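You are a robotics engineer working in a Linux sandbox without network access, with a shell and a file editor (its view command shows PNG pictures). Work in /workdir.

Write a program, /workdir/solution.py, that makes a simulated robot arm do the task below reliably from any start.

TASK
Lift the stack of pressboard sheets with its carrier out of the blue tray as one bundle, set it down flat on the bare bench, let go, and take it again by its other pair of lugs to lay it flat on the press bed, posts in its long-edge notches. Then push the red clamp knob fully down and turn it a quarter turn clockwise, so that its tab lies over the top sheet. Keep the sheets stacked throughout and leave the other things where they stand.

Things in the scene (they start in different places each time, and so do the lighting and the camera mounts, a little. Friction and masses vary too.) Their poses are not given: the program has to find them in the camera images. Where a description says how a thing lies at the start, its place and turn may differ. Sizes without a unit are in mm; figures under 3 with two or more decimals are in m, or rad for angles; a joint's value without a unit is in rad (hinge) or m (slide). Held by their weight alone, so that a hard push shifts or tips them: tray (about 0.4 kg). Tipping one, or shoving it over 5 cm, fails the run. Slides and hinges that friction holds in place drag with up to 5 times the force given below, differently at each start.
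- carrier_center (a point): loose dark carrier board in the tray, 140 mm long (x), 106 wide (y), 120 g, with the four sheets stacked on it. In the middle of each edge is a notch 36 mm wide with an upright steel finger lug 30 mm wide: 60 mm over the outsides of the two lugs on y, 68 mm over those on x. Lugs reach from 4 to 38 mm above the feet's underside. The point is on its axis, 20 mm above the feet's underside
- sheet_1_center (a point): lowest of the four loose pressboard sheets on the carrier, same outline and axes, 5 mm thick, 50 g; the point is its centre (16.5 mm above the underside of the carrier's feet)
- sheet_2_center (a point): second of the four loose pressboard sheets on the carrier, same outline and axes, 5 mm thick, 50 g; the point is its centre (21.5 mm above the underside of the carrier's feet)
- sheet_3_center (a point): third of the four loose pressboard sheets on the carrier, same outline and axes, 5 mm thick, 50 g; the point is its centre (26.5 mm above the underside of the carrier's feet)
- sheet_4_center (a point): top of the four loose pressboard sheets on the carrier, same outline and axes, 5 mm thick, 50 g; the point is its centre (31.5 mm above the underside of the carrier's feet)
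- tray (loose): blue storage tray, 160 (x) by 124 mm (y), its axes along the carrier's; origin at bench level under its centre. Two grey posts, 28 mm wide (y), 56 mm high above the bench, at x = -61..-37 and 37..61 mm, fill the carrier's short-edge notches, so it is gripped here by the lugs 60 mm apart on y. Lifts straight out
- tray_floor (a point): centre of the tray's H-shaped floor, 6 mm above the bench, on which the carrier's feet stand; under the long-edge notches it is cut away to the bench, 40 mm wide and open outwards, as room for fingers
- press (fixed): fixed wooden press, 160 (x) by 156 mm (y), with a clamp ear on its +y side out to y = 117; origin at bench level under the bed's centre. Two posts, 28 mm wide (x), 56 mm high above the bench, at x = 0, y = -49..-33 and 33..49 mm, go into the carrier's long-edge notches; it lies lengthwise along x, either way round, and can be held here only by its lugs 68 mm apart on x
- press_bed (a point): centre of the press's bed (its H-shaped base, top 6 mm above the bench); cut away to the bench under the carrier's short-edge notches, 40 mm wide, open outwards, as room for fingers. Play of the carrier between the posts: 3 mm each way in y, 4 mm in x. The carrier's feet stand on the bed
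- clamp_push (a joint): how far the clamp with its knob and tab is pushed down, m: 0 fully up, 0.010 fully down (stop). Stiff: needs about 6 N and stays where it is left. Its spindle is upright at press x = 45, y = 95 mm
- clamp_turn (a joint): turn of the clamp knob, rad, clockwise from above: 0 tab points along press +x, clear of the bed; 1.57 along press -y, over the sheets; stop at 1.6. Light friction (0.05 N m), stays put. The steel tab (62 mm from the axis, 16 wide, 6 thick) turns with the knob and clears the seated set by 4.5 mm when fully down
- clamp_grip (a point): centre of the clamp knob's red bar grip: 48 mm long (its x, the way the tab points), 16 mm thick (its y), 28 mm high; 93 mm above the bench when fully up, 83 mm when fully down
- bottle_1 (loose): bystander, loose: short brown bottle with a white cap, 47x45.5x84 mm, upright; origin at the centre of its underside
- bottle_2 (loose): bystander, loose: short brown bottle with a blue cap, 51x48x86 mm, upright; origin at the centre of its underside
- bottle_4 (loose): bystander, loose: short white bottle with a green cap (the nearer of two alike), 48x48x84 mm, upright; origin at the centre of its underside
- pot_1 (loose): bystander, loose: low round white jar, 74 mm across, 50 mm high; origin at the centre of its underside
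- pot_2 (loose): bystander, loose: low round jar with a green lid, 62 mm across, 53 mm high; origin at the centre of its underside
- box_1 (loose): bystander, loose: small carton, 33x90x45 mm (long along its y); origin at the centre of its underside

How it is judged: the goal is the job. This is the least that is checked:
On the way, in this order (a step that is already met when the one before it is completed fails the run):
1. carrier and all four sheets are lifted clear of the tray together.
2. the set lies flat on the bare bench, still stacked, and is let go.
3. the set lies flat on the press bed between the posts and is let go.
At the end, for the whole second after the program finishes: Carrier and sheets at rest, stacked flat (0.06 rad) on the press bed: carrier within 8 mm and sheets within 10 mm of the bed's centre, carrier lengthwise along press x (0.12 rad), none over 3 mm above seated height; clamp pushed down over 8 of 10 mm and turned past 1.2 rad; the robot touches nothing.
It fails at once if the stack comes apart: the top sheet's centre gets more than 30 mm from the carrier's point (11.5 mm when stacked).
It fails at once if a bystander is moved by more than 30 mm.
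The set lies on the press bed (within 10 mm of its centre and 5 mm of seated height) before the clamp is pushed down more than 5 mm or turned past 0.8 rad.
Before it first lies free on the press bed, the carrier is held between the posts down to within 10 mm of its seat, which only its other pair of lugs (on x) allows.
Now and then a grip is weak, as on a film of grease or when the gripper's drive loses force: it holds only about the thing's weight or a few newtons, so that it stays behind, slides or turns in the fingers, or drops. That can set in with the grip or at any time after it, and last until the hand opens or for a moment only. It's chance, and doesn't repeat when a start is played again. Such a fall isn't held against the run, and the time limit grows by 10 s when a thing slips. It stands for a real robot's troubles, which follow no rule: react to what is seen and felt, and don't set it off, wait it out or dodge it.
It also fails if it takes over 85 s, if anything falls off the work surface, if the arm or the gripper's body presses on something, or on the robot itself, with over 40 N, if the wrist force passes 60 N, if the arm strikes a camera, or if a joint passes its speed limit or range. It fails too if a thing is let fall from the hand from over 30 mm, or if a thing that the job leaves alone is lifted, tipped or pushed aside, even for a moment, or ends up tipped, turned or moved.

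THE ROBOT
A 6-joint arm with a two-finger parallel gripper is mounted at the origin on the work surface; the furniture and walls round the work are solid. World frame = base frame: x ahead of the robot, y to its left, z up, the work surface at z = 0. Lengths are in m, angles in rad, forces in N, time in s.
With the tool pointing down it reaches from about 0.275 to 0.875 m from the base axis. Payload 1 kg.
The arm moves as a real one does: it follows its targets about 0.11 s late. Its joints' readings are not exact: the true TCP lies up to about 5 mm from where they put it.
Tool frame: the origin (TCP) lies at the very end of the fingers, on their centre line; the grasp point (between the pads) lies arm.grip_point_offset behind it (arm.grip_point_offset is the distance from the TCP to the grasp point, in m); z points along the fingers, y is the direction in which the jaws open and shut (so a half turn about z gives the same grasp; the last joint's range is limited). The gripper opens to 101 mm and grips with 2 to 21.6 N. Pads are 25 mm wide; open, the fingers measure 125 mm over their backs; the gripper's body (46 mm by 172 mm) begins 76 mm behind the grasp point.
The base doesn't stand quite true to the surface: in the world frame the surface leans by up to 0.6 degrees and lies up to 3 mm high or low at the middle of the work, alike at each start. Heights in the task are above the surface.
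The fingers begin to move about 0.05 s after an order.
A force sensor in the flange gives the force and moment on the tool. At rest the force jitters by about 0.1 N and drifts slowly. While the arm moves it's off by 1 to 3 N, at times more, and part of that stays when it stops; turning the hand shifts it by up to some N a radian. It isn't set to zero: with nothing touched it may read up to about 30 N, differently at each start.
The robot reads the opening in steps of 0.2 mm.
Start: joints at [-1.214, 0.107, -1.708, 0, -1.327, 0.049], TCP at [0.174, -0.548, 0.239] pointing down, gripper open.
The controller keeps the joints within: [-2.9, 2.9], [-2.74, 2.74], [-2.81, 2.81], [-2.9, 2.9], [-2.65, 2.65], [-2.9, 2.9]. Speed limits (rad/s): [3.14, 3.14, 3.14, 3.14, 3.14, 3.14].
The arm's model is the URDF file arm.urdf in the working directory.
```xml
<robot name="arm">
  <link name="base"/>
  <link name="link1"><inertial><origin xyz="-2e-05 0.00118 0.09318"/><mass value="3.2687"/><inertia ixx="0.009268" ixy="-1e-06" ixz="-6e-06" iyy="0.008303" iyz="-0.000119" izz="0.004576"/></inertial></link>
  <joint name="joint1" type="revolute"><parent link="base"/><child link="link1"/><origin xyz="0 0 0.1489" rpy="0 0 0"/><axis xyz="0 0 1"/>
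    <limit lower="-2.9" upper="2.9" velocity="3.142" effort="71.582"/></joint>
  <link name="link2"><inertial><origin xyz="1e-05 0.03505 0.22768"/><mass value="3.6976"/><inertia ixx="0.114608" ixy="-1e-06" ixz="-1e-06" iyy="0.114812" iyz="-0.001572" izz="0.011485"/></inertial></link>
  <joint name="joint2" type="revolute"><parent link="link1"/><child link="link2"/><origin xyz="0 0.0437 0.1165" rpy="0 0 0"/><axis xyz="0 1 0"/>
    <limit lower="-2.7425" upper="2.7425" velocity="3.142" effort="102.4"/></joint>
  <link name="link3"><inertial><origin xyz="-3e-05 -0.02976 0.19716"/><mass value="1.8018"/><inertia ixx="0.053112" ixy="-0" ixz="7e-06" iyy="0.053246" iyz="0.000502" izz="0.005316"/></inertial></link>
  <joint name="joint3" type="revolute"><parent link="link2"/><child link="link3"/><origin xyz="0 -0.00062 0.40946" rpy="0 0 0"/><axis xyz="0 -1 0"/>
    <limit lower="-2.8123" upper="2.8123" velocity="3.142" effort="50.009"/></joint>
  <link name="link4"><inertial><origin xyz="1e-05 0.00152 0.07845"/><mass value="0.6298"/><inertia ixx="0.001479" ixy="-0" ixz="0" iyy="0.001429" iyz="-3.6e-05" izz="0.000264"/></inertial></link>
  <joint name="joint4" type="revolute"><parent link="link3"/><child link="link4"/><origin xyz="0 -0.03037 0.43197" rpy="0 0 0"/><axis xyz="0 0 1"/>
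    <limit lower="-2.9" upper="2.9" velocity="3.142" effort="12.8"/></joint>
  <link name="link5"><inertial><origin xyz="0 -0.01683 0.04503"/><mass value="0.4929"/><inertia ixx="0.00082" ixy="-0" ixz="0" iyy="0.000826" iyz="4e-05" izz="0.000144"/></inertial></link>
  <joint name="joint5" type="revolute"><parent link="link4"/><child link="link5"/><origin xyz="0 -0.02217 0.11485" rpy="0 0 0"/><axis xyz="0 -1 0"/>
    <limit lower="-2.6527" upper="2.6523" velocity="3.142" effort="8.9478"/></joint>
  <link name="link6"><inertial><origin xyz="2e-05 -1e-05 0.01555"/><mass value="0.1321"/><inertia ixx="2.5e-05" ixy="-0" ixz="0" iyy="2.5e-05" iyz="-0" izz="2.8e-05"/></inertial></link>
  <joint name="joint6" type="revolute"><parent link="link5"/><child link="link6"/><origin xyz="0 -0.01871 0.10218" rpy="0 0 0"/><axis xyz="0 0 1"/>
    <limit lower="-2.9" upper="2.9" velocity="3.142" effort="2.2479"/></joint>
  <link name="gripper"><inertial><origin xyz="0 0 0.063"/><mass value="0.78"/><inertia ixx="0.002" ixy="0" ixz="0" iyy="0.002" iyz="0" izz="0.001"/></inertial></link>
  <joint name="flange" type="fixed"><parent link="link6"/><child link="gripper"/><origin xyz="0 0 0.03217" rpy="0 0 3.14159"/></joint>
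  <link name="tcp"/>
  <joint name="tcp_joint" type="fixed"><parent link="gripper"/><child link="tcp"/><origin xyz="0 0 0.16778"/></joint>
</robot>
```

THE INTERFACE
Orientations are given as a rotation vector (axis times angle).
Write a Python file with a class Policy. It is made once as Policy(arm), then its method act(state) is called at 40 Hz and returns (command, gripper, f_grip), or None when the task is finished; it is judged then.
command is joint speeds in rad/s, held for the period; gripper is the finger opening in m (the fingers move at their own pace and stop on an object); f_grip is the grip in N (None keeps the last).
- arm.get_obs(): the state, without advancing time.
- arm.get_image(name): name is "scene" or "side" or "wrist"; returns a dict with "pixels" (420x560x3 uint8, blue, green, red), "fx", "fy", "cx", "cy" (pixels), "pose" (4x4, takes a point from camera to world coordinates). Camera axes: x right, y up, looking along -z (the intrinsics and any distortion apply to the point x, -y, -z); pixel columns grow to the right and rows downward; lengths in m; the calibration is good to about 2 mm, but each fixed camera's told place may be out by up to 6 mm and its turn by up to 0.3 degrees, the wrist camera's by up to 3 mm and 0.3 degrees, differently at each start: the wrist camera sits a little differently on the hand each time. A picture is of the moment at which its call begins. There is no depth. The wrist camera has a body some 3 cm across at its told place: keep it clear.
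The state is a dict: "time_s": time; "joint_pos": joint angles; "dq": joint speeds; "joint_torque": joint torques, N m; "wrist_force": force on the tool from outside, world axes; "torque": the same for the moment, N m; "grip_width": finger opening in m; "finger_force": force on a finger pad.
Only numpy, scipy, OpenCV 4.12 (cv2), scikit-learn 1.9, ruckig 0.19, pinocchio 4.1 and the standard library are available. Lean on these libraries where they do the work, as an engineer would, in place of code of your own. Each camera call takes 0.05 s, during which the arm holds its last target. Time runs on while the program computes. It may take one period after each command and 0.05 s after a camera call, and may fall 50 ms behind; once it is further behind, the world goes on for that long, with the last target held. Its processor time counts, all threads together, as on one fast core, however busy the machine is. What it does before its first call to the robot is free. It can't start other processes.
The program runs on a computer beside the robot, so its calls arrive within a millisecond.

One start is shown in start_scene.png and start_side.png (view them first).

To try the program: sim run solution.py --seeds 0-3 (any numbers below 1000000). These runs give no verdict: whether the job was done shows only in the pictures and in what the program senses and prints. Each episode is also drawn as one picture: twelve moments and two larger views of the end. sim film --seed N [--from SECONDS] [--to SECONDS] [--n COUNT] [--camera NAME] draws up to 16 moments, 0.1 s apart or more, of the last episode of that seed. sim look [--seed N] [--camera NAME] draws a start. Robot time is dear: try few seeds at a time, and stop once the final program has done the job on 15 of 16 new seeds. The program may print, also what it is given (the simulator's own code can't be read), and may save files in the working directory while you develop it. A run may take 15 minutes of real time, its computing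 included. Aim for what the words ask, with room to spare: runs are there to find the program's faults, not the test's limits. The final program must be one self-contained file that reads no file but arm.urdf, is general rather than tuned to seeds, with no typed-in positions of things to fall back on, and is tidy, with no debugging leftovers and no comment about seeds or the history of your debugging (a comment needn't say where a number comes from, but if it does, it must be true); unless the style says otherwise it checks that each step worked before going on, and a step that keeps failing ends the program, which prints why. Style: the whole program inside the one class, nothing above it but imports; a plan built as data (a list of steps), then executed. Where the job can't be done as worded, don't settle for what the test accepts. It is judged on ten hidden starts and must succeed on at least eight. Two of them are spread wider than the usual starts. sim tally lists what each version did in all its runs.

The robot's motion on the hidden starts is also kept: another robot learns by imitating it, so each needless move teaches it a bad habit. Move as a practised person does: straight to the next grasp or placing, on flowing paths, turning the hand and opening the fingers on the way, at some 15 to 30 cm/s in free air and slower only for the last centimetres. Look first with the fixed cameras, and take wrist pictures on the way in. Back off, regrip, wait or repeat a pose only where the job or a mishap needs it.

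View /workdir/start_scene.png

View /workdir/start_side.png

```bash
cd /workdir; ls -la; sim --help; cat arm.urdf | head -50; nproc; python -V
```

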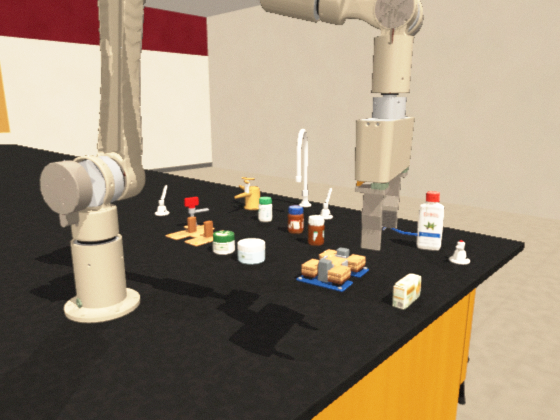

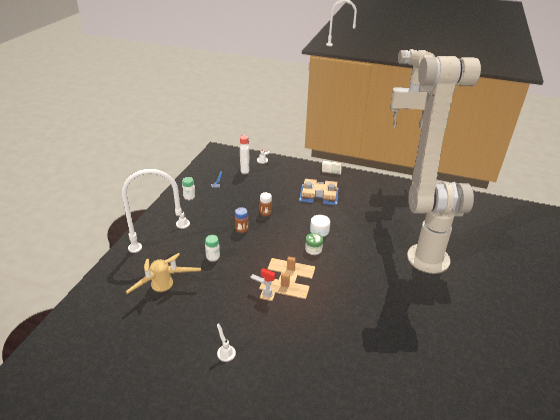

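```text
total 688
drwxr-xr-x  3 agent agent   4096 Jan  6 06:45 .
drwxr-xr-x 23 root  root    4096 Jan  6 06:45 ..
-rw-r--r--  1 agent agent   3043 Jan  1  1970 arm.urdf
drwxr-xr-x  2 agent agent   4096 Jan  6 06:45 pics
-rw-r--r--  1 agent agent 346734 Jan  1  1970 start_scene.png
-rw-r--r--  1 agent agent 338529 Jan  1  1970 start_side.png
usage: sim [-h] {run,look,film,tally} ...

positional arguments:
  {run,look,film,tally}

options:
  -h, --help            show this help message and exit
<robot name="arm">
  <link name="base"/>
  <link name="link1"><inertial><origin xyz="-2e-05 0.00118 0.09318"/><mass value="3.2687"/><inertia ixx="0.009268" ixy="-1e-06" ixz="-6e-06" iyy="0.008303" iyz="-0.000119" izz="0.004576"/></inertial></link>
  <joint name="joint1" type="revolute"><parent link="base"/><child link="link1"/><origin xyz="0 0 0.1489" rpy="0 0 0"/><axis xyz="0 0 1"/>
    <limit lower="-2.9" upper="2.9" velocity="3.142" effort="71.582"/></joint>
  <link name="link2"><inertial><origin xyz="1e-05 0.03505 0.22768"/><mass value="3.6976"/><inertia ixx="0.114608" ixy="-1e-06" ixz="-1e-06" iyy="0.114812" iyz="-0.001572" izz="0.011485"/></inertial></link>
  <joint name="joint2" type="revolute"><parent link="link1"/><child link="link2"/><origin xyz="0 0.0437 0.1165" rpy="0 0 0"/><axis xyz="0 1 0"/>
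    <limit lower="-2.7425" upper="2.7425" velocity="3.142" effort="102.4"/></joint>
  <link name="link3"><inertial><origin xyz="-3e-05 -0.02976 0.19716"/><mass value="1.8018"/><inertia ixx="0.053112" ixy="-0" ixz="7e-06" iyy="0.053246" iyz="0.000502" izz="0.005316"/></inertial></link>
  <joint name="joint3" type="revolute"><parent link="link2"/><child link="link3"/><origin xyz="0 -0.00062 0.40946" rpy="0 0 0"/><axis xyz="0 -1 0"/>
    <limit lower="-2.8123" upper="2.8123" velocity="3.142" effort="50.009"/></joint>
  <link name="link4"><inertial><origin xyz="1e-05 0.00152 0.07845"/><mass value="0.6298"/><inertia ixx="0.001479" ixy="-0" ixz="0" iyy="0.001429" iyz="-3.6e-05" izz="0.000264"/></inertial></link>
  <joint name="joint4" type="revolute"><parent link="link3"/><child link="link4"/><origin xyz="0 -0.03037 0.43197" rpy="0 0 0"/><axis xyz="0 0 1"/>
    <limit lower="-2.9" upper="2.9" velocity="3.142" effort="12.8"/></joint>
  <link name="link5"><inertial><origin xyz="0 -0.01683 0.04503"/><mass value="0.4929"/><inertia ixx="0.00082" ixy="-0" ixz="0" iyy="0.000826" iyz="4e-05" izz="0.000144"/></inertial></link>
  <joint name="joint5" type="revolute"><parent link="link4"/><child link="link5"/><origin xyz="0 -0.02217 0.11485" rpy="0 0 0"/><axis xyz="0 -1 0"/>
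    <limit lower="-2.6527" upper="2.6523" velocity="3.142" effort="8.9478"/></joint>
  <link name="link6"><inertial><origin xyz="2e-05 -1e-05 0.01555"/><mass value="0.1321"/><inertia ixx="2.5e-05" ixy="-0" ixz="0" iyy="2.5e-05" iyz="-0" izz="2.8e-05"/></inertial></link>
  <joint name="joint6" type="revolute"><parent link="link5"/><child link="link6"/><origin xyz="0 -0.01871 0.10218" rpy="0 0 0"/><axis xyz="0 0 1"/>
    <limit lower="-2.9" upper="2.9" velocity="3.142" effort="2.2479"/></joint>
  <link name="gripper"><inertial><origin xyz="0 0 0.063"/><mass value="0.78"/><inertia ixx="0.002" ixy="0" ixz="0" iyy="0.002" iyz="0" izz="0.001"/></inertial></link>
  <joint name="flange" type="fixed"><parent link="link6"/><child link="gripper"/><origin xyz="0 0 0.03217" rpy="0 0 3.14159"/></joint>
  <link name="tcp"/>
  <joint name="tcp_joint" type="fixed"><parent link="gripper"/><child link="tcp"/><origin xyz="0 0 0.16778"/></joint>
</robot>4
Python 3.13.15
```

```bash
cd /workdir; sim run --help; sim look --help; sim film --help; sim tally --help; ls pics; for s in 0 1 2 3; do sim look --seed $s; done; sim look --seed 0 --camera wrist; ls pics
```

```text
usage: sim run [-h] [--seeds SEEDS] [--film] program

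positional arguments:
  program

options:
  -h, --help     show this help message and exit
  --seeds SEEDS
  --film
usage: sim look [-h] [--seed SEED] [--camera CAMERA]

options:
  -h, --help       show this help message and exit
  --seed SEED
  --camera CAMERA
usage: sim film [-h] [--seed SEED] [--from START] [--to STOP] [--n N]
                [--camera CAMERA]

options:
  -h, --help       show this help message and exit
  --seed SEED
  --from START
  --to STOP
  --n N
  --camera CAMERA
usage: sim tally [-h] [program]

positional arguments:
  program

options:
  -h, --help  show this help message and exit
picture: /workdir/pics/look_1.png
picture: /workdir/pics/look_2.png
picture: /workdir/pics/look_3.png
picture: /workdir/pics/look_4.png
picture: /workdir/pics/look_5.png
look_1.png
look_2.png
look_3.png
look_4.png
look_5.png
```

View /workdir/pics/look_1.png

View /workdir/pics/look_2.png

View /workdir/pics/look_5.png

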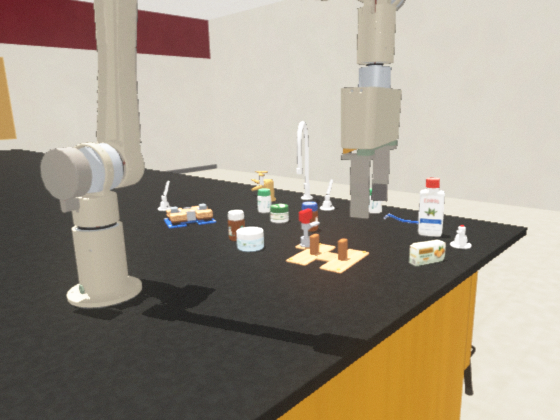

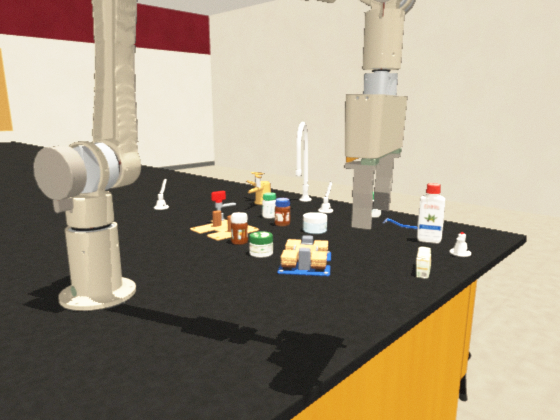

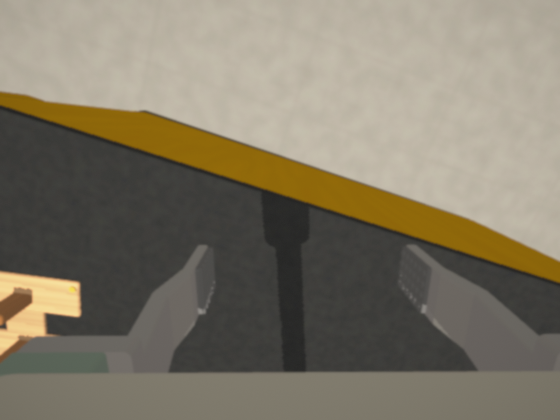

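```bash
cd /workdir; mkdir -p dev data; cat > dev/grab.py <<'E'
import numpy as np, pickle, glob
class Policy:
    def __init__(s, arm):
        s.arm=arm
    def act(s, st):
        d={n:s.arm.get_image(n) for n in ("scene","side","wrist")}
        d['st']=st
        n=len(glob.glob('/workdir/data/g*.pkl'))
        pickle.dump(d,open('/workdir/data/g%03d.pkl'%n,'wb'))
        if n==0:
            np.set_printoptions(precision=4,suppress=True)
            print(st, s.arm.grip_point_offset, [a for a in dir(s.arm) if a[0]!='_'])
            for k in ("scene","side","wrist"):
                print(k,{a:b for a,b in d[k].items() if a!='pixels'})
        return None
E
time sim run dev/grab.py --seeds 0-15; ls data pics
```

```text
seed 0: ran (1.45 s)
  peaks (forces smoothed over 0.04 s; joint_speed as a share of its limit): {'wrist_N': 0.37, 'joint_speed': 0.0}
seed 1: ran (1.45 s)
  peaks (forces smoothed over 0.04 s; joint_speed as a share of its limit): {'wrist_N': 0.37, 'joint_speed': 0.0}
seed 2: ran (1.45 s)
  peaks (forces smoothed over 0.04 s; joint_speed as a share of its limit): {'wrist_N': 0.37, 'joint_speed': 0.0}
seed 3: ran (1.45 s)
  peaks (forces smoothed over 0.04 s; joint_speed as a share of its limit): {'wrist_N': 0.37, 'joint_speed': 0.0}
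  printed:
    {'time_s': 0.0, 'joint_pos': array([-1.214 ,  0.1065, -1.7219,  0.0026, -1.3268,  0.049 ]), 'dq': array([-0.0003,  0.0043, -0.0036,  0.0031, -0.0009, -0.0016]), 'joint_torque': array([ -0.0896, -17.1057,  13.6182,  -0.6047,  -0.0596,  -0.0021]), 'wrist_force': array([3.1447, 0.2806, 0.8664]), 'torque': array([-0.0146, -0.0395,  0.0341]), 'finger_force': 0.0, 'grip_width': 0.100788} 0.0115 ['MotionError', 'get_image', 'get_obs', 'grip_point_offset']
    scene {'fx': 431.11146829417294, 'fy': 431.11146829417294, 'cx': 280.24372368190024, 'cy': 210.66423177069902, 'pose': array([[ 0.7114,  0.142 , -0.6883, -0.3478],
           [-0.7022,  0.1841, -0.6878, -0.8702],
           [ 0.0291,  0.9726,  0.2306,  0.3898],
           [ 0.    ,  0.    ,  0.    ,  1.    ]])}
    side {'fx': 485.96927310871035, 'fy': 485.96927310871035, 'cx': 272.50260655554274, 'cy': 209.7641228141205, 'pose': array([[-0.9462,  0.2062, -0.2493,  0.1095],
           [-0.3231, -0.5612,  0.762 ,  1.4132],
           [ 0.0172,  0.8016,  0.5976,  1.1687],
           [ 0.    ,  0.    ,  0.    ,  1.    ]])}
    wrist {'fx': 292.50811880737905, 'fy': 292.50811880737905, 'cx': 275.09794180647026, 'cy': 209.64899185001025, 'pose': array([[-0.9532,  0.291 ,  0.0824,  0.2104],
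           [-0.3025, -0.9155, -0.2653, -0.6062],
           [-0.0018, -0.2778,  0.9606,  0.3772],
           [ 0.    ,  0.    ,  0.    ,  1.    ]])}
seed 4: ran (1.53 s, 0.08 s of it while the program computed)
  peaks (forces smoothed over 0.04 s; joint_speed as a share of its limit): {'wrist_N': 0.37, 'joint_speed': 0.0}
seed 5: ran (1.53 s, 0.08 s of it while the program computed)
  peaks (forces smoothed over 0.04 s; joint_speed as a share of its limit): {'wrist_N': 0.37, 'joint_speed': 0.0}
seed 6: ran (1.45 s)
  peaks (forces smoothed over 0.04 s; joint_speed as a share of its limit): {'wrist_N': 0.37, 'joint_speed': 0.0}
seed 7: ran (1.52 s, 0.07 s of it while the program computed)
  peaks (forces smoothed over 0.04 s; joint_speed as a share of its limit): {'wrist_N': 0.37, 'joint_speed': 0.0}
seed 8: ran (1.45 s)
  peaks (forces smoothed over 0.04 s; joint_speed as a share of its limit): {'wrist_N': 0.37, 'joint_speed': 0.0}
seed 9: ran (1.45 s)
  peaks (forces smoothed over 0.04 s; joint_speed as a share of its limit): {'wrist_N': 0.37, 'joint_speed': 0.0}
seed 10: ran (1.45 s)
  peaks (forces smoothed over 0.04 s; joint_speed as a share of its limit): {'wrist_N': 0.37, 'joint_speed': 0.0}
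seed 11: ran (1.52 s, 0.07 s of it while the program computed)
  peaks (forces smoothed over 0.04 s; joint_speed as a share of its limit): {'wrist_N': 0.37, 'joint_speed': 0.0}
seed 12: ran (1.5 s, 0.05 s of it while the program computed)
  peaks (forces smoothed over 0.04 s; joint_speed as a share of its limit): {'wrist_N': 0.37, 'joint_speed': 0.0}
seed 13: ran (1.45 s)
  peaks (forces smoothed over 0.04 s; joint_speed as a share of its limit): {'wrist_N': 0.37, 'joint_speed': 0.0}
seed 14: ran (1.45 s)
  peaks (forces smoothed over 0.04 s; joint_speed as a share of its limit): {'wrist_N': 0.37, 'joint_speed': 0.0}
seed 15: ran (1.45 s)
  peaks (forces smoothed over 0.04 s; joint_speed as a share of its limit): {'wrist_N': 0.37, 'joint_speed': 0.0}
16 run
data:
g000.pkl
g001.pkl
g002.pkl
g003.pkl
g004.pkl
g005.pkl
g006.pkl
g007.pkl
g008.pkl
g009.pkl
g010.pkl
g011.pkl
g012.pkl
g013.pkl
g014.pkl
g015.pkl

pics:
look_1.png
look_2.png
look_3.png
look_4.png
look_5.png

real	1m3.199s
user	0m0.022s
sys	0m0.025s
```

```bash
cd /workdir; cat > dev/m.py <<'E'
import pickle,glob,cv2,numpy as np
np.set_printoptions(precision=4,suppress=True,linewidth=160)
D=[pickle.load(open(f,'rb')) for f in sorted(glob.glob('data/g*.pkl'))]
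def ortho(c,z=0.0,res=0.002,x0=-0.1,x1=1.0,y0=-0.7,y1=0.7):
    X,Y=np.meshgrid(np.arange(x1,x0,-res),np.arange(y1,y0,-res),indexing='ij')
    P=np.stack([X,Y,X*0+z],-1);T=c['pose'];p=(P-T[:3,3])@T[:3,:3]
    u=c['fx']*p[...,0]/-p[...,2]+c['cx'];v=c['fy']*-p[...,1]/-p[...,2]+c['cy']
    return cv2.remap(c['pixels'],u.astype('f4'),v.astype('f4'),cv2.INTER_LINEAR)
for k in range(2):
  cv2.imwrite(f'pics/side{k}.png',np.vstack([np.hstack([cv2.resize(d['side']['pixels'][120:380,110:460],None,fx=1.4,fy=1.4) for d in D[k*8+i*4:k*8+i*4+4]]) for i in range(2)]))
cv2.imwrite('pics/ortho.png',np.vstack([np.hstack([ortho(d['side'],res=.003) for d in D[i*4:i*4+4]]) for i in range(4)]))
for d in D: print(d['side']['pose'][:3,3],d['side']['fx'],d['scene']['pose'][:3,3],d['st']['joint_pos'],d['wrist']['pose'][:3,3],d['wrist']['fx'],d['wrist']['cx'], d['st']['wrist_force'])
E
python dev/m.py
```

View /workdir/pics/ortho.png

View /workdir/pics/side0.png

```text
[0.1095 1.4132 1.1687] 485.96927310871035 [-0.3478 -0.8702  0.3898] [-1.214   0.1065 -1.7219  0.0026 -1.3268  0.049 ] [ 0.2104 -0.6062  0.3772] 292.50811880737905 275.09794180647026 [3.1447 0.2806 0.8664]
[0.1274 1.4207 1.177 ] 485.96927310871035 [-0.3364 -0.8632  0.3797] [-1.214   0.1065 -1.7219  0.0026 -1.3268  0.049 ] [ 0.2104 -0.6062  0.3772] 292.50811880737905 275.09794180647026 [ 0.7823 -6.5191 -2.7586]
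[0.1325 1.4157 1.1721] 485.96927310871035 [-0.3573 -0.8819  0.3855] [-1.214   0.1065 -1.7219  0.0026 -1.3268  0.049 ] [ 0.2104 -0.6062  0.3772] 292.50811880737905 275.09794180647026 [-0.2774 -2.1272 -9.2572]
[0.1099 1.4158 1.1537] 485.96927310871035 [-0.3526 -0.8816  0.3769] [-1.214   0.1065 -1.7219  0.0026 -1.3268  0.049 ] [ 0.2104 -0.6062  0.3772] 292.50811880737905 275.09794180647026 [  3.6378   6.3829 -10.6524]
[0.1164 1.422  1.1775] 485.96927310871035 [-0.3413 -0.8594  0.4013] [-1.214   0.1065 -1.7219  0.0026 -1.3268  0.049 ] [ 0.2103 -0.6063  0.3777] 292.50811880737905 275.09794180647026 [-8.1591 -0.9491 -2.3147]
[0.1384 1.4106 1.1629] 485.96927310871035 [-0.3457 -0.8539  0.3782] [-1.214   0.1065 -1.7219  0.0026 -1.3268  0.049 ] [ 0.2104 -0.6063  0.3777] 292.50811880737905 275.09794180647026 [ 1.2073 -7.4154 -1.5415]
[0.1118 1.3968 1.1479] 485.96927310871035 [-0.3665 -0.8749  0.3738] [-1.214   0.1065 -1.7219  0.0026 -1.3268  0.049 ] [ 0.2103 -0.6063  0.3777] 292.50811880737905 275.09794180647026 [ 1.8639 -6.065   0.5992]
[0.1126 1.4107 1.1779] 485.96927310871035 [-0.335  -0.8537  0.4024] [-1.214   0.1065 -1.7219  0.0026 -1.3268  0.049 ] [ 0.2104 -0.6062  0.3772] 292.50811880737905 275.09794180647026 [-3.0804  8.6873  0.9167]
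[0.1383 1.4239 1.1709] 485.96927310871035 [-0.3676 -0.8621  0.397 ] [-1.214   0.1065 -1.7219  0.0026 -1.3268  0.049 ] [ 0.2104 -0.6062  0.3772] 292.50811880737905 275.09794180647026 [-0.277  -0.0698  5.6362]
[0.1287 1.396  1.1607] 485.96927310871035 [-0.3561 -0.8494  0.3775] [-1.214   0.1065 -1.7219  0.0026 -1.3268  0.049 ] [ 0.2104 -0.6062  0.3772] 292.50811880737905 275.09794180647026 [-3.2807 -2.1637 -4.3688]
[0.1152 1.4131 1.1588] 485.96927310871035 [-0.3654 -0.8579  0.3978] [-1.214   0.1065 -1.7219  0.0026 -1.3268  0.049 ] [ 0.2104 -0.6062  0.3772] 292.50811880737905 275.09794180647026 [-5.1201  3.4291 -4.127 ]
[0.1245 1.436  1.1536] 485.96927310871035 [-0.3657 -0.8604  0.3757] [-1.214   0.1065 -1.7219  0.0026 -1.3268  0.049 ] [ 0.2104 -0.6062  0.3772] 292.50811880737905 275.09794180647026 [ 2.4413 11.3188  6.5949]
[0.1327 1.4042 1.1736] 485.96927310871035 [-0.3364 -0.8665  0.3926] [-1.214   0.1065 -1.7219  0.0026 -1.3268  0.049 ] [ 0.2103 -0.6063  0.3775] 292.50811880737905 275.09794180647026 [ 3.2794  8.3498 -2.1638]
[0.137  1.398  1.1582] 485.96927310871035 [-0.3481 -0.8636  0.3791] [-1.214   0.1065 -1.7219  0.0026 -1.3268  0.049 ] [ 0.2104 -0.6062  0.3772] 292.50811880737905 275.09794180647026 [-2.1307 14.5836  4.0294]
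[0.1427 1.43   1.1582] 485.96927310871035 [-0.347  -0.866   0.3756] [-1.214   0.1065 -1.7219  0.0026 -1.3268  0.049 ] [ 0.2104 -0.6062  0.3772] 292.50811880737905 275.09794180647026 [ 4.2672  3.0161 -1.5532]
[0.1424 1.399  1.1715] 485.96927310871035 [-0.3712 -0.8684  0.3738] [-1.214   0.1065 -1.7219  0.0026 -1.3268  0.049 ] [ 0.2104 -0.6062  0.3772] 292.50811880737905 275.09794180647026 [-1.1553 -1.3755  2.5706]
```

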